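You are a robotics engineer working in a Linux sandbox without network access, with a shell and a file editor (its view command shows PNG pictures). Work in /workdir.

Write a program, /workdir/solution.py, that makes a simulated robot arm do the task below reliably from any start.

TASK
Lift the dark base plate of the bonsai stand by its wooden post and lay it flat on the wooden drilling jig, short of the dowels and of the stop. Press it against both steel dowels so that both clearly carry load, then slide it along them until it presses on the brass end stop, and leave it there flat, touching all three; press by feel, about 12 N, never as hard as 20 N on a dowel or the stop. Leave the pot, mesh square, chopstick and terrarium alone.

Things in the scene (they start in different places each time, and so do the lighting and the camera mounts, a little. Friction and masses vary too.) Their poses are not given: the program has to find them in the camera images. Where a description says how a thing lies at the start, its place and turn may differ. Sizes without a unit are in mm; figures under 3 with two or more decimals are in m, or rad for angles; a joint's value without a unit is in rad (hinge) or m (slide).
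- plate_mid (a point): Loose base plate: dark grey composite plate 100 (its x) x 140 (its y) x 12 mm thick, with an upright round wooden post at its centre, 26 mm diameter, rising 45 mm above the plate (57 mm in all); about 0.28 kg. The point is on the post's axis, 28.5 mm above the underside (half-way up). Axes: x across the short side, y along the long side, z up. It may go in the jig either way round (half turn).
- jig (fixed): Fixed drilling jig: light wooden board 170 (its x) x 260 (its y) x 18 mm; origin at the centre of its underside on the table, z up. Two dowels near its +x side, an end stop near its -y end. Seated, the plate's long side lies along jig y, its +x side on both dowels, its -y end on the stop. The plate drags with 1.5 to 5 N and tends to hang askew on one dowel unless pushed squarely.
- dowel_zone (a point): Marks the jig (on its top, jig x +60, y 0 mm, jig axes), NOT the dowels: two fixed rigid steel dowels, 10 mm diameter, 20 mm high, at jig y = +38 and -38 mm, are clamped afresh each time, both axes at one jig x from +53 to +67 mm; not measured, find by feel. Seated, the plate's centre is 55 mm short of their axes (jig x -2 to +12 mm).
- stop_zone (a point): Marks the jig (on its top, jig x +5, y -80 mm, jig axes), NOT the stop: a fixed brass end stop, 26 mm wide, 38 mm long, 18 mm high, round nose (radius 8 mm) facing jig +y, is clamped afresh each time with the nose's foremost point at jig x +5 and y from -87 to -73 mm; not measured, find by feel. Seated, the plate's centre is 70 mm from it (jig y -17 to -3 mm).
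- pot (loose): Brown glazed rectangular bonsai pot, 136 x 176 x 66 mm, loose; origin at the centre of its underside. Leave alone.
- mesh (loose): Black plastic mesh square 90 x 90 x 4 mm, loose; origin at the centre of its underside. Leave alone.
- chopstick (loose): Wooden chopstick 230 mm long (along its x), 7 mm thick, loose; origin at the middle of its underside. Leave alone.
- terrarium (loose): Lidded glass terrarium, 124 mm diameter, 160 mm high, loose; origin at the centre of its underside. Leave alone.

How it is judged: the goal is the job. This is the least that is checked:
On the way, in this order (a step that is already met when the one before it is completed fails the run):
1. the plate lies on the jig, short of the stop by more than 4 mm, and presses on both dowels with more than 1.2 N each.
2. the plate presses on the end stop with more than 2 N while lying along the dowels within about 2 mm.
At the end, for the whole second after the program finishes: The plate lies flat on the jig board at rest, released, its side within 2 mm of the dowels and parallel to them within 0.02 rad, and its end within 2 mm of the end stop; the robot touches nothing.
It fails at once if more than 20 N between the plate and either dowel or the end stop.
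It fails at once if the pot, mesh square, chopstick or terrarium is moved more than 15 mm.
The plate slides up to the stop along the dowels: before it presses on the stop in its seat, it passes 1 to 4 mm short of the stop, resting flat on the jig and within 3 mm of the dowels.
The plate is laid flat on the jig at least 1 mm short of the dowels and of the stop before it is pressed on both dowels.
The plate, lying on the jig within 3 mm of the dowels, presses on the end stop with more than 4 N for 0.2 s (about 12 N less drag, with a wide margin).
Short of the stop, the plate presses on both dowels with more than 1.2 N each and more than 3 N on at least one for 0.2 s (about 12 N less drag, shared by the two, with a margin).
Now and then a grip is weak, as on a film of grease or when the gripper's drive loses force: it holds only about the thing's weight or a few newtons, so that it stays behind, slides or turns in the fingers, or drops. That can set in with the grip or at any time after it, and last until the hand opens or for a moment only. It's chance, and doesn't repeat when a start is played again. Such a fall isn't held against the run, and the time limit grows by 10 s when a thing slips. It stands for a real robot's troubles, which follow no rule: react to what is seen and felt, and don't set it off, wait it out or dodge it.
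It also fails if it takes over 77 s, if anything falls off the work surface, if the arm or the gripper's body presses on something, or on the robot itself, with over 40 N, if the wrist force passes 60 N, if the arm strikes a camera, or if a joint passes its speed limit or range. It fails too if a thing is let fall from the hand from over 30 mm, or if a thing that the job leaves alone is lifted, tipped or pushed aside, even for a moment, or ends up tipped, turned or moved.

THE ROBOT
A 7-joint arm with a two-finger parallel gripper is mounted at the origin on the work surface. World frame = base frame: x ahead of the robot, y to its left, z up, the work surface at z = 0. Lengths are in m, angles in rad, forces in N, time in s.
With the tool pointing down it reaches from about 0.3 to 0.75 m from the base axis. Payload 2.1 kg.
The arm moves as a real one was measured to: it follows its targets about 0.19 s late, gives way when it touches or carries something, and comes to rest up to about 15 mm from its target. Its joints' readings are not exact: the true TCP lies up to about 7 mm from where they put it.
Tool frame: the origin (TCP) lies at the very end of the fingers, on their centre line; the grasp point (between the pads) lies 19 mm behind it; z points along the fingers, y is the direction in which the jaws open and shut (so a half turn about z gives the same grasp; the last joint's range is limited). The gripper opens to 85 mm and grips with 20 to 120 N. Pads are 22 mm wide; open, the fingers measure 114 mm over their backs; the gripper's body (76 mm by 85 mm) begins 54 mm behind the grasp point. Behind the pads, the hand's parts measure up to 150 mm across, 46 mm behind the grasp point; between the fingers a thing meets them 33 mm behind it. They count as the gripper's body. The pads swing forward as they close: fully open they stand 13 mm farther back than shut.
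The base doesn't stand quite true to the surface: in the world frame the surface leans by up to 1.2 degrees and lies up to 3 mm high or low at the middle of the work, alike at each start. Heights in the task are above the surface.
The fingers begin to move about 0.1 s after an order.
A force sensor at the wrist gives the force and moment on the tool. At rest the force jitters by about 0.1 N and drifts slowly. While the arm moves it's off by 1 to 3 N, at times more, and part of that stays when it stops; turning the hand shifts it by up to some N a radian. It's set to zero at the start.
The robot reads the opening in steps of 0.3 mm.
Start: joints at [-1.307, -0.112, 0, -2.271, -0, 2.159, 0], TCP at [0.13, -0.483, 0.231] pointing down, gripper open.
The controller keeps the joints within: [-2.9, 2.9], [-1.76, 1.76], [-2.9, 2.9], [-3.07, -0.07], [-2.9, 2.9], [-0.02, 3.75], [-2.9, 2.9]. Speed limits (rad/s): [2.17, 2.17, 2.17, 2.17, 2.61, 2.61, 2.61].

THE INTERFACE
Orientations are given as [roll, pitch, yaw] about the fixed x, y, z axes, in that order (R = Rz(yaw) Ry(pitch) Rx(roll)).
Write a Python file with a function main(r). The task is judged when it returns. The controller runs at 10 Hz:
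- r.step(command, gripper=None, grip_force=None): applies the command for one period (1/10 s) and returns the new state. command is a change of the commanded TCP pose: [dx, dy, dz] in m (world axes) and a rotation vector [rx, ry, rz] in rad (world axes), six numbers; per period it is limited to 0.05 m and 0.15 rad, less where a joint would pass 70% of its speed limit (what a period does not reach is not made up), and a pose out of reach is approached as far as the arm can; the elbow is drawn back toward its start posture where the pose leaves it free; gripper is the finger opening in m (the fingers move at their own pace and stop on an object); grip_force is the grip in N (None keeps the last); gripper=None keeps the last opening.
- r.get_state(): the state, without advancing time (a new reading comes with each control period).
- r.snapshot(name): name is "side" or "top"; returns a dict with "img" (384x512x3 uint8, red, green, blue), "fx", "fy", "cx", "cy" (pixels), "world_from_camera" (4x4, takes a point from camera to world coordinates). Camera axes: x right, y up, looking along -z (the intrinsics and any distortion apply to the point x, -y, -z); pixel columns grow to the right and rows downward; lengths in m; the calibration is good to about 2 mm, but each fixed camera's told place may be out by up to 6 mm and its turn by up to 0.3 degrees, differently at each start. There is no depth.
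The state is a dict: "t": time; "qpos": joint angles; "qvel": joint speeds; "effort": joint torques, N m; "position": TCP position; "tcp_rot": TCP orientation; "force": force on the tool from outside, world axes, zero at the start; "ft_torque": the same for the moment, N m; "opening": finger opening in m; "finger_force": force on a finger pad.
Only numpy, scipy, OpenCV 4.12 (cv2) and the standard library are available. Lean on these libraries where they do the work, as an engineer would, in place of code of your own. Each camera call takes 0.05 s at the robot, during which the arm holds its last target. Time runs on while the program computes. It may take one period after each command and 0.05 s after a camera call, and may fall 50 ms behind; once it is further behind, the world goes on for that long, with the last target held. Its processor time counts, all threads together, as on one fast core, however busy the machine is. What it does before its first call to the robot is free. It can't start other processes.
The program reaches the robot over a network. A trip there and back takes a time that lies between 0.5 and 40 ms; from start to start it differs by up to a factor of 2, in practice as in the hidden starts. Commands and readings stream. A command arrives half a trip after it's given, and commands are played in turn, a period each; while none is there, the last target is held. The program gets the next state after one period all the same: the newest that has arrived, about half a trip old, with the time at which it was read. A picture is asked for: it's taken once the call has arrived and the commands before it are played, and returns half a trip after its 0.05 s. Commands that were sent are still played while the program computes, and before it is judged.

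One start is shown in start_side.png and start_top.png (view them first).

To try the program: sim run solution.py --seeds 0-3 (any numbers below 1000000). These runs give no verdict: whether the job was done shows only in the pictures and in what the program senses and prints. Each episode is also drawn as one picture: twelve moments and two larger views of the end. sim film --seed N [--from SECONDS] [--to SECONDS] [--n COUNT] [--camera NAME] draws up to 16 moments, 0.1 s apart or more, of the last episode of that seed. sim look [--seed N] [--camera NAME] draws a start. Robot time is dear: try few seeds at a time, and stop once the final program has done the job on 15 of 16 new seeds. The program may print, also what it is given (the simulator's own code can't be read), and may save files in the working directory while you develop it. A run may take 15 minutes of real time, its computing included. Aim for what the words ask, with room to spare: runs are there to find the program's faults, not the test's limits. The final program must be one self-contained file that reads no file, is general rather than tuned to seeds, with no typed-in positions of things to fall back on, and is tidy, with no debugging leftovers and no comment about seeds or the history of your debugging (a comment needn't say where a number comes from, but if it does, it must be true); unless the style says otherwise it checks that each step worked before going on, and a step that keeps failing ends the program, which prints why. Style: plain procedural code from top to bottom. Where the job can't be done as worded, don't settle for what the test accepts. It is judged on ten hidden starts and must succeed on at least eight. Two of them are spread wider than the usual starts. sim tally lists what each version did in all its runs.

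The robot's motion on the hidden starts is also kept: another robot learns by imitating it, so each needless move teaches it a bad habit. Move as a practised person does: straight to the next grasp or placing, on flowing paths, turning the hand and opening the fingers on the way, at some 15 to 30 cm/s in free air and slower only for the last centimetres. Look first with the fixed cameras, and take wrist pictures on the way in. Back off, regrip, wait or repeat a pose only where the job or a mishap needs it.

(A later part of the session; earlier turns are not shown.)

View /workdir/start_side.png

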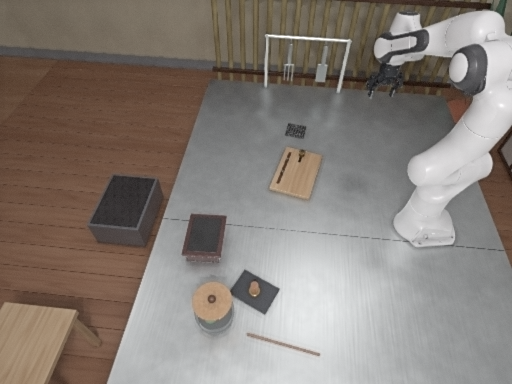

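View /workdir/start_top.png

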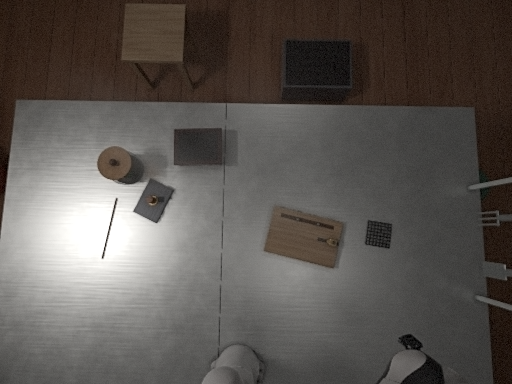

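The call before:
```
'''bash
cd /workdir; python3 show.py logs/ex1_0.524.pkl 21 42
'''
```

```text
 21.1 h       -18.9   16.7   37.3 |  -1.0  -0.3 -10.3 |   -8    5 1566 |   8  -5   5 |F  -2.7   0.2   4.0 |M -0.36  0.08 -0.06 |24.5 70
 21.2 h       -18.9   16.7   37.3 |  -1.0  -0.3 -10.3 |   -8    5 1566 |   8  -5   5 |F  -2.7   0.1   4.0 |M -0.36  0.07 -0.06 |24.5 70
 21.3 h       -18.9   16.7   37.3 |  -1.0  -0.4 -10.3 |   -8    5 1566 |   8  -5   5 |F  -2.7   0.2   4.1 |M -0.36  0.08 -0.07 |24.5 70
 21.4 h       -18.9   16.7   37.3 |  -1.0  -0.4 -10.3 |   -7    5 1566 |   7  -5   5 |F  -2.7   0.3   4.1 |M -0.35  0.08 -0.07 |24.5 70
 21.5 h       -18.9   16.7   37.3 |  -1.0  -0.4 -10.3 |   -7    5 1566 |   7  -5   5 |F  -2.7   0.1   4.2 |M -0.36  0.08 -0.07 |24.5 70
 21.6 h       -18.9   16.7   37.3 |  -1.0  -0.4 -10.3 |   -7    5 1566 |   7  -5   5 |F  -2.7   0.3   4.1 |M -0.36  0.08 -0.07 |24.5 70
 21.8 px      -18.9   16.7   37.3 |   0.0  -0.4 -10.3 |   -7    5 1566 |   7  -5   5 |F  -2.7   0.2   4.2 |M -0.36  0.09 -0.07 |24.5 70
 21.9 px      -18.9   16.7   37.3 |   1.0  -0.4 -10.3 |   -7    5 1566 |   7  -4   5 |F  -2.6  -0.1   4.1 |M -0.40  0.10 -0.08 |24.5 70
 22.0 px      -18.9   16.8   37.3 |   2.0  -0.4 -10.3 |   -7    5 1566 |   7  -4   5 |F  -2.8  -0.0   3.9 |M -0.43  0.12 -0.09 |24.5 70
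 22.1 px      -18.9   16.8   37.3 |   3.0  -0.4 -10.2 |   -7    4 1566 |   7  -4   5 |F  -2.9  -0.2   4.0 |M -0.46  0.13 -0.09 |24.5 70
 22.2 px      -18.8   16.8   37.3 |   4.0  -0.4 -10.2 |   -7    4 1566 |   7  -4   5 |F  -3.0  -0.2   4.2 |M -0.49  0.16 -0.10 |24.5 70
 22.3 px      -18.8   16.8   37.3 |   4.9  -0.4 -10.2 |   -7    4 1566 |   7  -4   5 |F  -2.9  -0.5   4.1 |M -0.53  0.13 -0.10 |24.5 70
 22.4 px      -18.6   16.8   37.2 |   5.7  -0.4 -10.2 |   -7    4 1566 |   8  -4   5 |F  -3.0  -0.4   4.0 |M -0.56  0.14 -0.11 |24.5 70
 22.5 px      -18.2   16.8   37.2 |   6.3  -0.4 -10.2 |   -8    3 1566 |   8  -3   5 |F  -3.0  -0.4   3.8 |M -0.53  0.12 -0.10 |24.5 70
 22.6 px      -17.4   16.8   37.2 |   6.5  -0.4 -10.2 |   -8    3 1567 |   8  -3   4 |F  -2.8  -0.6   4.2 |M -0.54  0.13 -0.10 |24.5 70
 22.7 px      -16.3   16.7   37.2 |   6.5  -0.3 -10.1 |   -8    2 1567 |   8  -2   4 |F  -2.9  -0.6   4.2 |M -0.54  0.12 -0.10 |24.5 70
 22.8 px      -15.2   16.7   37.1 |   6.3  -0.3 -10.1 |   -8    1 1568 |   8  -1   3 |F  -2.7  -0.3   4.0 |M -0.52  0.13 -0.10 |24.5 70
 22.9 px      -14.0   16.6   37.1 |   6.1  -0.2 -10.1 |   -8   -0 1568 |   8   0   3 |F  -3.0  -0.2   3.9 |M -0.52  0.14 -0.10 |24.5 70
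 23.0 px      -12.9   16.5   37.1 |   6.0  -0.1 -10.0 |   -8   -1 1569 |   8   1   2 |F  -2.7  -0.5   3.9 |M -0.52  0.14 -0.10 |24.5 70
 23.1 px      -11.7   16.4   37.0 |   5.9  -0.0 -10.0 |   -9   -2 1569 |   9   2   2 |F  -2.7  -0.4   3.8 |M -0.51  0.14 -0.11 |24.5 70
 23.2 px      -10.6   16.3   37.0 |   5.8   0.1 -10.0 |   -9   -3 1570 |   9   3   1 |F  -2.7  -0.3   3.9 |M -0.51  0.14 -0.10 |24.5 70
 23.3 px       -9.5   16.2   36.9 |   5.6   0.2  -9.9 |   -9   -4 1570 |   9   4   1 |F  -2.8  -0.3   4.0 |M -0.51  0.17 -0.10 |24.5 70
 23.4 px       -8.4   16.1   36.9 |   5.5   0.3  -9.9 |   -9   -5 1571 |   9   5   0 |F  -2.5  -0.4   4.1 |M -0.51  0.17 -0.10 |24.5 70
 23.5 px       -7.3   16.0   36.9 |   5.4   0.4  -9.8 |   -9   -6 1571 |   9   6  -0 |F  -2.8  -0.4   4.0 |M -0.52  0.21 -0.10 |24.5 70
 23.6 px       -6.2   15.9   36.8 |   5.3   0.5  -9.8 |  -10   -6 1571 |  10   6  -1 |F  -2.9  -0.3   3.9 |M -0.52  0.27 -0.11 |24.5 70
 23.7 px       -5.1   15.7   36.8 |   5.3   0.6  -9.8 |  -10   -7 1572 |  10   7  -1 |F  -3.0  -0.5   4.3 |M -0.54  0.35 -0.12 |24.5 70
 23.8 px       -4.1   15.6   36.8 |   5.3   0.8  -9.8 |  -10   -8 1572 |  10   8  -1 |F  -3.0  -0.1   4.3 |M -0.54  0.43 -0.12 |24.5 70
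 23.9 px       -3.2   15.5   36.8 |   5.3   0.9  -9.8 |  -10   -9 1572 |  10   9  -2 |F  -2.8   0.1   4.8 |M -0.55  0.52 -0.12 |24.5 70
 24.0 px       -2.2   15.3   36.8 |   5.3   1.1  -9.8 |  -10  -10 1573 |  10  10  -2 |F  -3.2  -0.3   4.9 |M -0.56  0.60 -0.13 |24.5 69
 24.1 px       -1.2   15.1   36.8 |   5.3   1.2  -9.8 |  -11  -11 1573 |  11  11  -2 |F  -3.0  -0.3   5.0 |M -0.57  0.67 -0.13 |24.5 69
 24.2 px       -0.2   15.0   36.8 |   5.3   1.4  -9.7 |  -11  -12 1573 |  11  12  -2 |F  -3.0  -0.3   5.1 |M -0.59  0.76 -0.13 |24.5 69
 24.3 px        0.8   14.8   36.8 |   5.4   1.6  -9.7 |  -11  -13 1573 |  11  13  -3 |F  -3.4  -0.2   5.3 |M -0.60  0.83 -0.15 |24.5 69
 24.4 px        1.2   14.7   36.7 |   5.9   1.6  -9.6 |  -11  -12 1573 |  11  12  -3 |F  -4.7   0.4   6.5 |M -0.53  1.20 -0.18 |24.5 70
 24.5 px        1.3   14.7   36.7 |   6.9   1.6  -9.7 |  -11  -12 1573 |  11  12  -3 |F  -5.2  -0.2   6.2 |M -0.63  1.22 -0.18 |24.5 70
 24.6 px        1.3   14.7   36.7 |   7.9   1.6  -9.7 |  -11  -12 1573 |  11  12  -3 |F  -5.5  -0.1   6.4 |M -0.60  1.29 -0.18 |24.5 70
 24.7 px        1.3   14.7   36.7 |   8.8   1.7  -9.7 |  -10  -11 1573 |  10  11  -3 |F  -6.1   0.0   6.3 |M -0.59  1.36 -0.20 |24.5 70
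 24.8 px        1.3   14.7   36.8 |   9.8   1.7  -9.7 |  -10  -10 1573 |  10  10  -3 |F  -7.0   0.1   6.5 |M -0.56  1.42 -0.21 |24.5 70
 24.9 px        1.4   14.7   36.8 |  10.8   1.7  -9.8 |  -10   -9 1573 |  10   9  -2 |F  -7.3   0.3   6.4 |M -0.50  1.46 -0.23 |24.5 70
 25.0 px        1.4   14.7   36.8 |  11.7   1.7  -9.8 |   -9   -8 1573 |   9   8  -2 |F  -7.8   0.7   6.6 |M -0.47  1.51 -0.26 |24.5 70
 25.1 px        1.5   14.7   36.9 |  12.6   1.6  -9.9 |   -9   -7 1572 |   9   7  -1 |F  -8.1   0.6   6.9 |M -0.45  1.60 -0.28 |24.5 70
 25.2 px        1.6   14.8   37.0 |  13.5   1.6  -9.9 |   -9   -5 1571 |   9   5   0 |F  -8.6   0.7   6.9 |M -0.44  1.69 -0.30 |24.5 70
 25.3 px        1.7   14.8   37.0 |  14.4   1.6 -10.0 |   -8   -4 1570 |   8   4   1 |F  -8.8   0.9   7.3 |M -0.45  1.80 -0.28 |24.5 70
 25.4 px        1.8   14.8   37.1 |  15.4   1.6 -10.1 |   -8   -2 1570 |   8   2   1 |F  -9.5   0.8   7.4 |M -0.46  1.90 -0.28 |24.5 70
 25.5 px        1.8   14.8   37.2 |  16.3   1.6 -10.2 |   -7   -1 1570 |   7   1   1 |F -10.0   0.6   7.6 |M -0.46  2.02 -0.27 |24.5 70
 25.6 px        1.8   14.8   37.3 |  17.3   1.6 -10.2 |   -7    1 1570 |   7  -1   1 |F -10.5   0.8   8.0 |M -0.47  2.13 -0.26 |24.5 70
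 25.7 px        1.9   14.7   37.4 |  18.3   1.6 -10.3 |   -6    2 1570 |   6  -2   1 |F -10.8   0.6   8.2 |M -0.47  2.24 -0.26 |24.5 70
 25.8 px        1.9   14.7   37.4 |  19.2   1.6 -10.4 |   -5    4 1569 |   5  -4   1 |F -11.3   0.8   8.5 |M -0.48  2.35 -0.26 |24.5 70
 25.9 px        1.9   14.7   37.5 |  20.2   1.7 -10.5 |   -5    6 1569 |   5  -6   2 |F -11.8   0.9   8.6 |M -0.49  2.47 -0.24 |24.5 70
 26.0 px        2.0   14.7   37.6 |  21.2   1.7 -10.6 |   -4    7 1569 |   4  -7   2 |F -12.2   1.0   8.5 |M -0.50  2.59 -0.24 |24.5 70
 26.1 h         2.0   14.7   37.7 |  21.1   1.7 -10.7 |   -4    9 1569 |   4  -9   2 |F -12.7   1.1   8.6 |M -0.52  2.69 -0.23 |24.5 70
 26.2 h         2.0   14.7   37.8 |  21.1   1.7 -10.8 |   -3   10 1569 |   3 -10   2 |F -12.8   0.8   9.0 |M -0.54  2.73 -0.24 |24.5 70
 26.3 h         2.0   14.7   37.8 |  21.1   1.7 -10.8 |   -3   11 1569 |   3 -11   2 |F -12.8   0.9   9.0 |M -0.54  2.74 -0.24 |24.5 70
 26.4 h         2.0   14.7   37.8 |  21.1   1.7 -10.8 |   -3   11 1569 |   3 -11   2 |F -12.9   0.8   8.9 |M -0.54  2.74 -0.23 |24.5 70
 26.5 h         2.0   14.7   37.8 |  21.1   1.7 -10.8 |   -3   11 1569 |   3 -11   2 |F -12.6   0.8   9.1 |M -0.54  2.73 -0.23 |24.5 70
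 26.6 h         2.0   14.7   37.8 |  21.1   1.7 -10.8 |   -3   11 1569 |   3 -11   2 |F -12.6   0.9   8.9 |M -0.55  2.73 -0.24 |24.5 70
 26.7 h         2.0   14.7   37.8 |  21.1   1.7 -10.8 |   -3   11 1569 |   3 -11   2 |F -12.7   0.9   9.0 |M -0.55  2.73 -0.24 |24.5 70
 26.8 h         2.0   14.7   37.8 |  21.1   1.7 -10.8 |   -3   11 1569 |   3 -11   2 |F -12.9   0.7   8.9 |M -0.55  2.74 -0.23 |24.5 70
 26.9 rz+       2.0   14.7   37.8 |  21.1   1.7 -10.8 |   -3   11 1569 |   3 -11   3 |F -12.6   0.9   8.9 |M -0.55  2.73 -0.23 |24.5 70
 27.0 rz+       2.0   14.7   37.8 |  21.1   1.7 -10.8 |   -3   11 1569 |   3 -11   5 |F -12.6   0.8   9.0 |M -0.55  2.73 -0.23 |24.5 70
 27.1 rz+       2.0   14.7   37.8 |  21.1   1.7 -10.8 |   -3   11 1569 |   3 -11   8 |F -12.8   1.0   8.9 |M -0.55  2.74 -0.23 |24.5 70
 27.2 rz+       2.0   14.7   37.8 |  21.1   1.7 -10.8 |   -3   11 1569 |   3 -11  12 |F -12.8   0.8   8.9 |M -0.57  2.74 -0.23 |24.5 70
 27.3 rz+       2.0   14.7   37.8 |  21.1   1.7 -10.8 |   -3   11 1569 |   3 -11  17 |F -12.9   0.6   9.1 |M -0.60  2.75 -0.24 |24.5 70
 27.4 rz+       2.0   14.7   37.8 |  21.1   1.7 -10.8 |   -3   11 1569 |   3 -11  21 |F -12.9   0.7   8.9 |M -0.64  2.76 -0.25 |24.5 70
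 27.5 rz+       2.0   14.7   37.8 |  21.1   1.7 -10.8 |   -3   11 1569 |   3 -11  25 |F -12.8   0.5   9.0 |M -0.68  2.77 -0.24 |24.5 70
 27.6 rz+       2.0   14.7   37.8 |  21.1   1.7 -10.8 |   -3   11 1569 |   3 -11  29 |F -12.8   0.1   8.8 |M -0.71  2.78 -0.25 |24.5 70
 27.7 rz+       2.0   14.7   37.8 |  21.1   1.6 -10.8 |   -3   11 1569 |   3 -11  31 |F -12.9   0.2   8.9 |M -0.73  2.79 -0.25 |24.5 70
 27.8 rz+       2.0   14.7   37.8 |  21.1   1.6 -10.8 |   -3   11 1569 |   3 -11  32 |F -13.0   0.0   9.0 |M -0.74  2.80 -0.25 |24.5 70
 27.9 rz-       2.0   14.7   37.8 |  21.1   1.6 -10.8 |   -3   11 1569 |   3 -11  31 |F -13.0   0.1   8.9 |M -0.75  2.81 -0.26 |24.5 70
 28.0 rz-       2.0   14.7   37.8 |  21.1   1.6 -10.8 |   -3   11 1569 |   3 -11  30 |F -13.1   0.0   9.0 |M -0.75  2.80 -0.26 |24.5 70
 28.1 rz-       2.0   14.7   37.8 |  21.1   1.6 -10.8 |   -3   11 1569 |   3 -11  28 |F -13.0   0.1   9.0 |M -0.75  2.80 -0.26 |24.5 70
 28.2 rz-       2.0   14.7   37.8 |  21.1   1.6 -10.8 |   -3   11 1569 |   3 -11  25 |F -13.0  -0.0   9.0 |M -0.75  2.80 -0.26 |24.5 70
 28.3 rz-       2.0   14.7   37.8 |  21.1   1.6 -10.8 |   -3   11 1569 |   3 -11  22 |F -12.9   0.0   9.0 |M -0.75  2.80 -0.25 |24.5 70
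 28.4 rz-       2.0   14.7   37.8 |  21.1   1.6 -10.8 |   -3   11 1569 |   3 -11  19 |F -13.0  -0.0   9.0 |M -0.75  2.80 -0.25 |24.5 70
 28.5 rz-       2.0   14.7   37.8 |  21.1   1.6 -10.8 |   -3   11 1569 |   3 -11  15 |F -12.9   0.0   8.9 |M -0.75  2.80 -0.25 |24.5 70
 28.6 rz-       2.0   14.7   37.8 |  21.1   1.6 -10.8 |   -3   11 1569 |   3 -11  11 |F -13.1   0.1   9.0 |M -0.75  2.80 -0.26 |24.5 70
 28.7 rz-       2.0   14.7   37.8 |  21.1   1.6 -10.8 |   -3   11 1569 |   3 -11   6 |F -13.1   0.0   9.1 |M -0.75  2.80 -0.26 |24.5 70
 28.8 rz-       2.0   14.7   37.8 |  21.1   1.6 -10.8 |   -3   11 1569 |   3 -11   2 |F -13.0  -0.0   8.8 |M -0.75  2.80 -0.26 |24.5 70
 28.9 rz-       2.0   14.7   37.8 |  21.1   1.6 -10.8 |   -3   11 1569 |   3 -11  -3 |F -12.9   0.1   9.0 |M -0.74  2.79 -0.24 |24.5 70
 29.0 rz-       2.0   14.7   37.8 |  21.1   1.6 -10.8 |   -3   11 1568 |   3 -11  -6 |F -12.9   0.3   8.9 |M -0.70  2.78 -0.20 |24.5 70
 29.1 rz-       2.0   14.7   37.8 |  21.1   1.6 -10.8 |   -3   11 1566 |   3 -11  -9 |F -12.8   0.2   9.0 |M -0.65  2.77 -0.13 |24.5 70
 29.2 rz-       2.0   14.7   37.8 |  21.1   1.6 -10.8 |   -3   11 1565 |   3 -11 -11 |F -12.9   0.7   9.0 |M -0.59  2.75 -0.08 |24.5 70
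 29.3 rz-       2.0   14.7   37.8 |  21.1   1.6 -10.8 |   -3   11 1563 |   3 -11 -13 |F -12.9   0.7   8.8 |M -0.55  2.73 -0.01 |24.5 70
 29.4 rz-       2.0   14.7   37.8 |  21.1   1.6 -10.8 |   -3   11 1562 |   3 -11 -15 |F -12.9   0.7   9.0 |M -0.53  2.73  0.03 |24.5 70
 29.5 rz-       2.0   14.8   37.8 |  21.1   1.6 -10.8 |   -3   11 1560 |   3 -11 -16 |F -12.8   0.7   9.0 |M -0.54  2.74  0.08 |24.5 70
 29.6 rz-       2.0   14.8   37.8 |  21.1   1.6 -10.8 |   -3   11 1559 |   3 -11 -17 |F -12.7   0.6   9.0 |M -0.55  2.74  0.12 |24.5 70
 29.7 rz-       2.0   14.8   37.8 |  21.1   1.6 -10.8 |   -3   11 1558 |   3 -11 -17 |F -12.7   0.6   9.2 |M -0.54  2.74  0.15 |24.5 70
 29.8 rz-       2.0   14.8   37.8 |  21.1   1.6 -10.8 |   -3   11 1558 |   3 -11 -17 |F -12.7   0.7   8.9 |M -0.55  2.74  0.17 |24.5 70
 29.9 rz0       2.0   14.8   37.8 |  21.1   1.6 -10.8 |   -3   11 1557 |   3 -11 -16 |F -12.7   0.6   9.1 |M -0.55  2.74  0.18 |24.5 70
 30.0 rz0       2.0   14.8   37.8 |  21.1   1.6 -10.8 |   -3   11 1557 |   3 -11 -13 |F -12.7   0.6   9.1 |M -0.54  2.74  0.18 |24.5 70
 30.1 rz0       2.0   14.8   37.8 |  21.1   1.6 -10.8 |   -3   11 1557 |   3 -11 -10 |F -12.7   0.5   9.2 |M -0.54  2.74  0.18 |24.5 70
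 30.2 rz0       2.0   14.8   37.8 |  21.1   1.6 -10.8 |   -3   11 1557 |   3 -11  -6 |F -12.6   0.6   9.1 |M -0.55  2.74  0.19 |24.5 70
 30.3 rz0       2.0   14.8   37.8 |  21.1   1.6 -10.8 |   -3   11 1557 |   3 -11  -1 |F -12.9   0.5   9.0 |M -0.57  2.75  0.18 |24.5 70
 30.4 rz0       2.0   14.8   37.8 |  21.1   1.6 -10.8 |   -3   11 1557 |   3 -11   3 |F -12.8   0.5   9.0 |M -0.58  2.75  0.18 |24.5 70
 30.5 rz0       2.0   14.8   37.8 |  21.1   1.6 -10.8 |   -3   11 1557 |   3 -11   7 |F -12.9   0.5   9.3 |M -0.58  2.76  0.17 |24.5 70
 30.6 rz0       2.0   14.8   37.8 |  21.1   1.6 -10.8 |   -3   11 1557 |   3 -11  10 |F -12.9   0.2   9.2 |M -0.62  2.76  0.16 |24.5 70
 30.7 rz0       2.0   14.8   37.8 |  21.1   1.6 -10.8 |   -3   11 1557 |   3 -11  13 |F -12.8   0.3   9.1 |M -0.65  2.77  0.16 |24.5 70
 30.8 rz0       2.0   14.8   37.8 |  21.1   1.6 -10.8 |   -3   11 1557 |   3 -11  14 |F -12.8   0.3   9.2 |M -0.66  2.79  0.16 |24.5 70
 30.9 py        2.0   14.8   37.8 |  21.1   0.6 -10.8 |   -3   11 1557 |   3 -11  14 |F -12.7   0.2   9.1 |M -0.67  2.78  0.16 |24.5 70
 31.0 py        2.1   14.8   37.8 |  21.1  -0.4 -10.8 |   -3   11 1557 |   3 -11  13 |F -13.0   0.2   9.1 |M -0.67  2.81  0.16 |24.5 70
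 31.1 py        2.1   14.8   37.8 |  21.1  -1.4 -10.8 |   -3   12 1558 |   3 -12  13 |F -13.0   0.2   9.1 |M -0.66  2.84  0.15 |24.5 70
 31.2 py        2.1   14.8   37.8 |  21.1  -2.4 -10.8 |   -3   12 1558 |   3 -12  13 |F -13.3   0.4   9.2 |M -0.66  2.88  0.14 |24.5 70
 31.3 py        2.1   14.8   37.9 |  21.0  -3.4 -10.8 |   -3   13 1558 |   3 -13  13 |F -13.4   0.3   9.4 |M -0.66  2.92  0.13 |24.5 70
 31.4 py        2.1   14.8   37.9 |  21.0  -4.4 -10.9 |   -2   13 1558 |   3 -13  12 |F -13.7   0.4   9.3 |M -0.62  2.95  0.12 |24.5 70
 31.5 py        2.1   14.7   37.9 |  21.0  -5.4 -10.9 |   -2   14 1559 |   2 -14  12 |F -13.5   1.0   9.4 |M -0.50  2.94  0.10 |24.5 70
 31.6 py        2.1   14.7   38.0 |  21.0  -6.3 -10.9 |   -2   14 1559 |   2 -14  12 |F -13.3   1.5   9.5 |M -0.37  2.93  0.10 |24.5 70
 31.7 py        2.1   14.7   38.0 |  21.0  -7.3 -11.0 |   -2   15 1559 |   2 -15  12 |F -13.5   2.0   9.7 |M -0.26  2.92  0.08 |24.5 70
 31.8 py        2.1   14.6   38.0 |  21.0  -8.3 -11.0 |   -2   15 1560 |   2 -15  11 |F -13.5   2.5   9.5 |M -0.13  2.92  0.08 |24.5 70
 31.9 py        2.1   14.6   38.1 |  21.0  -9.2 -11.0 |   -2   16 1560 |   2 -16  11 |F -13.3   2.9   9.5 |M -0.00  2.91  0.06 |24.5 70
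 32.0 py        2.1   14.5   38.1 |  21.0 -10.2 -11.1 |   -1   17 1560 |   1 -17  11 |F -13.4   3.3   9.8 |M  0.14  2.91  0.05 |24.5 70
 32.1 py        2.1   14.5   38.2 |  21.0 -11.1 -11.2 |   -1   17 1561 |   1 -17  10 |F -13.5   3.7   9.9 |M  0.27  2.92  0.04 |24.5 70
 32.2 py        2.1   14.4   38.3 |  21.0 -12.0 -11.2 |   -1   18 1561 |   1 -18  10 |F -13.5   4.5  10.1 |M  0.42  2.90  0.04 |24.5 70
 32.3 py        2.1   14.3   38.3 |  21.0 -13.0 -11.3 |   -1   18 1561 |   1 -18  10 |F -13.5   5.0  10.1 |M  0.58  2.90  0.01 |24.5 70
 32.4 py        2.1   14.2   38.4 |  21.0 -13.9 -11.4 |   -1   19 1562 |   1 -19   9 |F -13.5   5.2  10.0 |M  0.71  2.88  0.01 |24.5 70
 32.5 py        2.1   14.0   38.5 |  21.0 -14.7 -11.5 |   -0   20 1562 |   0 -20   9 |F -13.2   5.1  10.1 |M  0.72  2.90 -0.00 |24.5 70
 32.6 py        2.1   13.3   38.6 |  21.1 -14.9 -11.6 |   -0   20 1562 |   0 -20   9 |F -13.2   4.8   9.9 |M  0.73  2.88  0.00 |24.5 70
 32.7 py        2.1   12.2   38.6 |  21.1 -14.8 -11.5 |   -0   20 1562 |   0 -20   9 |F -12.9   5.0  10.3 |M  0.73  2.89  0.01 |24.5 70
 32.8 py        2.0   11.0   38.6 |  21.1 -14.6 -11.5 |   -0   20 1562 |   0 -20   9 |F -13.3   5.3  10.4 |M  0.72  2.88  0.01 |24.5 70
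 32.9 py        2.0    9.9   38.6 |  21.1 -14.5 -11.5 |   -0   20 1562 |   0 -20   9 |F -13.2   5.0   9.9 |M  0.72  2.88  0.01 |24.5 70
 33.0 py        2.0    8.8   38.6 |  21.1 -14.5 -11.5 |   -0   20 1562 |   0 -20   9 |F -13.3   4.9  10.1 |M  0.72  2.89  0.01 |24.5 70
 33.1 py        2.0    7.9   38.6 |  21.1 -14.5 -11.5 |   -0   20 1562 |   0 -20   9 |F -13.2   5.2  10.3 |M  0.72  2.89  0.01 |24.5 70
 33.2 py        2.0    6.9   38.6 |  21.1 -14.5 -11.6 |   -0   20 1562 |   0 -20   9 |F -13.6   5.0   9.9 |M  0.71  2.90  0.01 |24.5 70
 33.3 py        2.0    5.9   38.6 |  21.1 -14.6 -11.6 |   -0   20 1562 |   0 -20   9 |F -13.2   5.1  10.2 |M  0.72  2.90  0.01 |24.5 70
 33.4 py        2.0    5.0   38.6 |  21.1 -14.6 -11.6 |    0   20 1562 |   0 -20   9 |F -13.2   5.1  10.3 |M  0.72  2.90  0.02 |24.5 70
 33.5 py        2.0    4.0   38.6 |  21.1 -14.6 -11.6 |    0   20 1562 |   0 -20   9 |F -13.5   5.0  10.3 |M  0.71  2.90  0.02 |24.5 70
 33.6 py        2.0    3.0   38.6 |  21.2 -14.6 -11.6 |    0   20 1562 |  -0 -20   9 |F -13.1   5.0  10.1 |M  0.72  2.90  0.03 |24.5 70
 33.7 py        2.0    2.0   38.6 |  21.2 -14.6 -11.6 |    0   20 1562 |  -0 -20   8 |F -13.2   5.5   9.9 |M  0.71  2.91  0.02 |24.5 70
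 33.8 py        2.0    1.0   38.6 |  21.2 -14.6 -11.6 |    0   20 1562 |  -0 -20   8 |F -13.2   5.1   9.9 |M  0.72  2.90  0.02 |24.5 70
 33.9 py        1.9    0.0   38.6 |  21.2 -14.7 -11.6 |    0   20 1562 |  -0 -20   8 |F -13.5   5.2   9.8 |M  0.72  2.90  0.03 |24.5 70
 34.0 py        1.9   -0.9   38.6 |  21.2 -14.7 -11.6 |    0   20 1562 |  -0 -20   8 |F -13.2   5.1  10.0 |M  0.72  2.91  0.03 |24.5 70
 34.1 py        1.9   -1.9   38.6 |  21.2 -14.7 -11.6 |    0   20 1563 |  -0 -20   8 |F -13.3   5.0  10.0 |M  0.72  2.91  0.03 |24.5 70
 34.2 py        1.9   -2.9   38.6 |  21.2 -14.7 -11.6 |    0   20 1563 |  -0 -20   8 |F -13.0   5.0  10.2 |M  0.72  2.91  0.03 |24.5 70
 34.3 py        1.9   -3.9   38.6 |  21.2 -14.7 -11.6 |    0   21 1563 |  -0 -21   8 |F -13.1   5.1   9.9 |M  0.72  2.91  0.04 |24.5 70
 34.4 py        1.9   -4.9   38.6 |  21.2 -14.7 -11.6 |    0   21 1563 |  -0 -21   8 |F -13.4   5.0  10.2 |M  0.72  2.92  0.04 |24.5 70
 34.5 py        1.9   -5.9   38.6 |  21.2 -14.7 -11.6 |    1   21 1563 |  -0 -21   8 |F -13.3   5.2  10.0 |M  0.72  2.92  0.04 |24.5 70
 34.6 py        1.9   -6.9   38.6 |  21.2 -14.7 -11.6 |    1   21 1563 |  -0 -21   8 |F -13.2   5.1  10.0 |M  0.72  2.92  0.04 |24.5 70
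 34.7 py        1.9   -7.9   38.6 |  21.2 -14.8 -11.6 |    1   21 1563 |  -1 -21   8 |F -13.3   5.0  10.0 |M  0.72  2.92  0.04 |24.5 70
 34.8 py        1.9   -8.9   38.6 |  21.3 -14.8 -11.6 |    1   21 1563 |  -1 -21   8 |F -13.3   5.2  10.0 |M  0.71  2.92  0.04 |24.5 70
 34.9 py        1.9   -9.8   38.6 |  21.3 -14.8 -11.6 |    1   21 1563 |  -1 -21   8 |F -13.0   5.4  10.3 |M  0.72  2.92  0.05 |24.5 70
 35.0 py        1.9  -10.8   38.6 |  21.3 -14.8 -11.6 |    1   21 1563 |  -1 -21   8 |F -13.1   5.1  10.1 |M  0.72  2.92  0.04 |24.5 70
 35.1 py        1.9  -11.8   38.6 |  21.3 -14.8 -11.6 |    1   21 1563 |  -1 -21   8 |F -13.5   5.1  10.2 |M  0.72  2.92  0.05 |24.5 70
 35.2 py        1.8  -12.8   38.6 |  21.3 -14.8 -11.6 |    1   21 1563 |  -1 -21   8 |F -13.5   4.9  10.0 |M  0.71  2.93  0.05 |24.5 70
 35.3 py        1.8  -13.8   38.6 |  21.3 -14.8 -11.6 |    1   21 1563 |  -1 -21   8 |F -13.5   5.2  10.2 |M  0.72  2.94  0.05 |24.5 70
 35.4 py        1.8  -14.8   38.6 |  21.3 -14.8 -11.6 |    1   21 1563 |  -1 -21   8 |F -13.2   5.2  10.3 |M  0.72  2.93  0.05 |24.5 70
 35.5 py        1.8  -15.8   38.6 |  21.3 -14.8 -11.6 |    1   21 1563 |  -1 -21   8 |F -13.5   4.9  10.4 |M  0.72  2.93  0.06 |24.5 70
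 35.6 py        1.8  -16.8   38.6 |  21.3 -14.8 -11.6 |    1   21 1563 |  -1 -21   7 |F -13.2   5.1  10.1 |M  0.73  2.93  0.06 |24.5 70
 35.7 py        1.8  -17.8   38.7 |  21.3 -14.8 -11.6 |    1   21 1563 |  -1 -21   7 |F -13.1   5.2  10.3 |M  0.72  2.93  0.06 |24.5 70
 35.8 py        1.8  -18.8   38.7 |  21.3 -14.8 -11.6 |    1   21 1563 |  -1 -21   7 |F -12.9   4.9  10.3 |M  0.73  2.93  0.06 |24.5 70
 35.9 py        1.8  -19.6   38.7 |  21.4 -15.0 -11.7 |    1   22 1564 |  -1 -22   7 |F -12.8   7.1  10.5 |M  1.32  2.78  0.02 |24.5 70
 36.0 py        1.8  -19.7   38.7 |  21.3 -16.0 -11.7 |    2   22 1564 |  -1 -22   7 |F -13.2   6.7  10.3 |M  1.15  2.87  0.02 |24.5 70
 36.1 py        1.8  -19.7   38.8 |  21.3 -17.0 -11.7 |    2   23 1564 |  -2 -23   7 |F -13.3   6.9  10.6 |M  1.14  2.91  0.00 |24.5 70
 36.2 py        1.8  -19.7   38.8 |  21.3 -17.9 -11.8 |    2   24 1564 |  -2 -24   7 |F -13.3   7.3  10.4 |M  1.29  2.90 -0.00 |24.5 70
 36.3 py        1.8  -19.7   38.8 |  21.3 -18.9 -11.8 |    2   24 1564 |  -2 -24   6 |F -13.6   7.8  10.6 |M  1.41  2.89 -0.02 |24.5 70
 36.4 py        1.8  -19.8   38.9 |  21.3 -19.8 -11.9 |    3   25 1565 |  -2 -25   6 |F -13.5   8.2  10.5 |M  1.54  2.88 -0.03 |24.5 70
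 36.5 py        1.8  -19.8   38.9 |  21.3 -20.8 -11.9 |    3   26 1565 |  -3 -26   6 |F -13.5   8.7  10.8 |M  1.67  2.88 -0.04 |24.5 70
 36.6 py        1.8  -19.9   39.0 |  21.3 -21.7 -11.9 |    3   26 1565 |  -3 -26   6 |F -13.4   9.4  10.8 |M  1.80  2.87 -0.06 |24.5 70
 36.7 py        1.8  -19.9   39.0 |  21.3 -22.7 -12.0 |    3   27 1565 |  -3 -27   5 |F -13.5   9.9  10.6 |M  1.92  2.86 -0.06 |24.5 71
 36.8 py        1.8  -20.0   39.1 |  21.3 -23.6 -12.1 |    4   28 1566 |  -4 -28   5 |F -13.4  10.2  10.9 |M  2.05  2.86 -0.08 |24.5 71
 36.9 py        1.8  -20.0   39.2 |  21.3 -24.6 -12.1 |    4   28 1566 |  -4 -28   5 |F -13.2  10.6  11.0 |M  2.17  2.86 -0.09 |24.5 71
 37.0 py        1.8  -20.1   39.2 |  21.3 -25.5 -12.2 |    5   29 1566 |  -5 -29   5 |F -13.4  10.9  11.3 |M  2.29  2.88 -0.10 |24.5 71
 37.1 py        1.8  -20.1   39.3 |  21.3 -26.5 -12.3 |    5   29 1566 |  -5 -29   4 |F -13.3  11.6  11.1 |M  2.42  2.84 -0.11 |24.5 71
 37.2 py        1.8  -20.2   39.4 |  21.3 -27.4 -12.3 |    6   30 1567 |  -6 -30   4 |F -13.4  12.1  11.3 |M  2.52  2.86 -0.11 |24.5 71
 37.3 py        1.8  -20.2   39.4 |  21.3 -28.4 -12.4 |    6   31 1567 |  -6 -31   4 |F -13.4  12.4  11.6 |M  2.63  2.87 -0.14 |24.5 71
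 37.4 py        1.8  -20.3   39.5 |  21.3 -29.3 -12.5 |    7   31 1567 |  -7 -31   4 |F -13.3  12.9  11.5 |M  2.76  2.85 -0.14 |24.5 71
 37.5 py        1.8  -20.3   39.6 |  21.3 -30.3 -12.5 |    8   32 1567 |  -7 -32   3 |F -13.5  13.3  11.7 |M  2.87  2.86 -0.15 |24.5 71
 37.6 h         1.8  -20.4   39.6 |  21.3 -30.2 -12.6 |    8   32 1567 |  -8 -32   3 |F -13.5  13.5  11.7 |M  2.99  2.87 -0.17 |24.5 71
 37.7 h         1.8  -20.4   39.7 |  21.3 -30.2 -12.7 |    9   33 1568 |  -9 -33   3 |F -13.7  13.7  11.9 |M  2.97  2.90 -0.17 |24.5 71
 37.8 h         1.8  -20.4   39.7 |  21.3 -30.2 -12.7 |    9   33 1568 |  -9 -33   3 |F -13.7  13.6  11.9 |M  2.97  2.89 -0.17 |24.5 71
 37.9 h         1.8  -20.4   39.7 |  21.3 -30.2 -12.7 |    9   33 1567 |  -9 -33   3 |F -13.6  13.7  11.7 |M  2.96  2.88 -0.17 |24.5 71
 38.0 h         1.8  -20.4   39.7 |  21.3 -30.2 -12.7 |    9   33 1567 |  -9 -33   3 |F -13.5  13.5  12.0 |M  2.96  2.88 -0.16 |24.5 71
 38.1 h         1.8  -20.4   39.7 |  21.3 -30.2 -12.7 |    9   33 1567 |  -9 -33   3 |F -13.5  13.5  11.8 |M  2.95  2.89 -0.16 |24.5 71
 38.2 h         1.8  -20.4   39.7 |  21.3 -30.2 -12.7 |    9   33 1567 |  -9 -33   3 |F -13.7  13.5  11.7 |M  2.95  2.89 -0.17 |24.5 71
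 38.3 h         1.8  -20.4   39.7 |  21.3 -30.2 -12.7 |    9   33 1567 |  -9 -33   3 |F -13.9  13.5  12.2 |M  2.97  2.92 -0.17 |24.5 71
 38.5 open      1.8  -20.4   39.7 |  21.3 -30.2 -12.7 |    9   33 1567 |  -9 -33   3 |F -13.6  13.4  11.9 |M  2.95  2.90 -0.16 |24.5 71
 38.6 open      4.8  -24.2   38.8 |  18.3 -26.4 -11.8 |    7   27 1567 |  -7 -27   4 |F  -3.7   2.2   0.6 |M  0.48  0.42 -0.03 |35.3 1
 38.7 open     11.1  -34.7   36.0 |  12.0 -15.9  -9.0 |    2   17 1564 |  -2 -17   7 |F  -0.4  -0.9  -0.2 |M -0.23 -0.19  0.01 |50.4 0
 38.8 open     15.1  -43.3   33.1 |   8.0  -7.3  -6.1 |   -0   12 1561 |   0 -12   9 |F  -6.4   3.3   4.2 |M  1.24  1.36  0.21 |59.8 3
 38.9 open     14.4  -44.7   30.9 |   8.7  -5.9  -3.8 |    1   15 1563 |  -1 -15   8 |F  -2.8  -0.2   0.8 |M  0.02  0.20  0.04 |59.8 1
 39.0 open     14.7  -44.9   30.7 |   8.4  -5.7  -3.7 |    1   15 1563 |  -1 -15   7 |F  -6.1   1.3   4.3 |M  0.39  1.05  0.11 |59.8 2
 39.1 open     14.7  -44.9   30.7 |   8.4  -5.7  -3.7 |    1   15 1564 |  -1 -15   7 |F  -5.7   1.3   4.3 |M  0.39  1.11  0.11 |59.8 3
 39.2 open     14.7  -44.9   30.7 |   8.4  -5.7  -3.7 |    1   15 1564 |  -1 -15   7 |F  -5.7   1.2   4.2 |M  0.36  1.10  0.11 |59.8 3
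 39.3 up       14.7  -44.9   30.7 |   8.4  -5.7  -0.9 |    1   15 1564 |  -1 -15   7 |F  -5.7   1.3   4.3 |M  0.37  1.05  0.11 |59.8 2
 39.4 up       14.7  -44.9   30.7 |   8.4  -5.7   6.7 |    1   15 1564 |  -1 -15   7 |F  -6.0   1.3   4.2 |M  0.38  1.14  0.11 |59.8 3
 39.5 up       14.9  -45.0   31.0 |   8.3  -5.6  17.7 |    1   14 1564 |  -1 -14   7 |F  -6.8   1.6   1.5 |M  0.43  1.39  0.13 |59.8 3
 39.6 up       14.8  -45.0   31.5 |   8.3  -5.7  30.7 |    1   14 1564 |  -1 -14   7 |F  -4.4   0.3  -3.8 |M -0.01  0.96  0.06 |59.8 2
 39.7 up       15.0  -45.2   34.4 |   8.1  -5.4  42.6 |    1   16 1564 |  -1 -16   7 |F  -5.2  -0.2  -4.6 |M -0.08  0.98  0.05 |59.8 2
 39.8 up       21.1  -48.0   46.0 |   2.0  -2.6  45.8 |   -4    4 1564 |   4  -4   7 |F  -1.3  -0.6  -1.8 |M -0.20 -0.13  0.01 |59.8 0
 39.9 up       27.0  -50.6   64.7 |  -3.9  -0.0  40.8 |   -8   -6 1563 |   8   6   7 |F  -0.7  -0.8  -0.3 |M -0.19 -0.13 -0.00 |59.8 0
 40.0 up       29.8  -51.8   84.0 |  -6.7   1.2  32.6 |  -10  -10 1563 |  10  11   8 |F  -1.0  -1.2   0.5 |M -0.17 -0.11  0.00 |59.8 0
 40.1 up       30.4  -52.1  100.7 |  -7.3   1.4  23.5 |  -11  -13 1563 |  11  13   8 |F  -1.3  -1.1   0.3 |M -0.14 -0.09  0.00 |59.8 0
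 40.2 up       29.9  -51.8  113.3 |  -6.8   1.2  13.7 |  -12  -15 1563 |  12  15   8 |F  -0.9  -0.0   0.3 |M -0.13 -0.08 -0.00 |59.8 0
 40.3 h        29.4  -51.6  121.4 |  -6.2   1.0   5.6 |  -12  -16 1563 |  12  16   8 |F  -0.8  -0.3   0.4 |M -0.14 -0.05  0.01 |59.8 0
 40.4 h        29.2  -51.5  125.0 |  -6.0   0.9   2.0 |  -13  -17 1563 |  13  17   8 |F  -1.0  -0.7   0.3 |M -0.15 -0.06  0.01 |59.8 0
 40.5 h        29.1  -51.5  125.3 |  -5.9   0.8   1.7 |  -13  -17 1563 |  13  17   8 |F  -1.0  -1.0  -0.4 |M -0.15 -0.05  0.01 |59.8 0
 40.6 h        28.9  -51.4  125.3 |  -5.8   0.8   1.7 |  -13  -16 1563 |  12  16   8 |F  -0.9  -0.8  -0.1 |M -0.14 -0.07  0.00 |59.8 0
```

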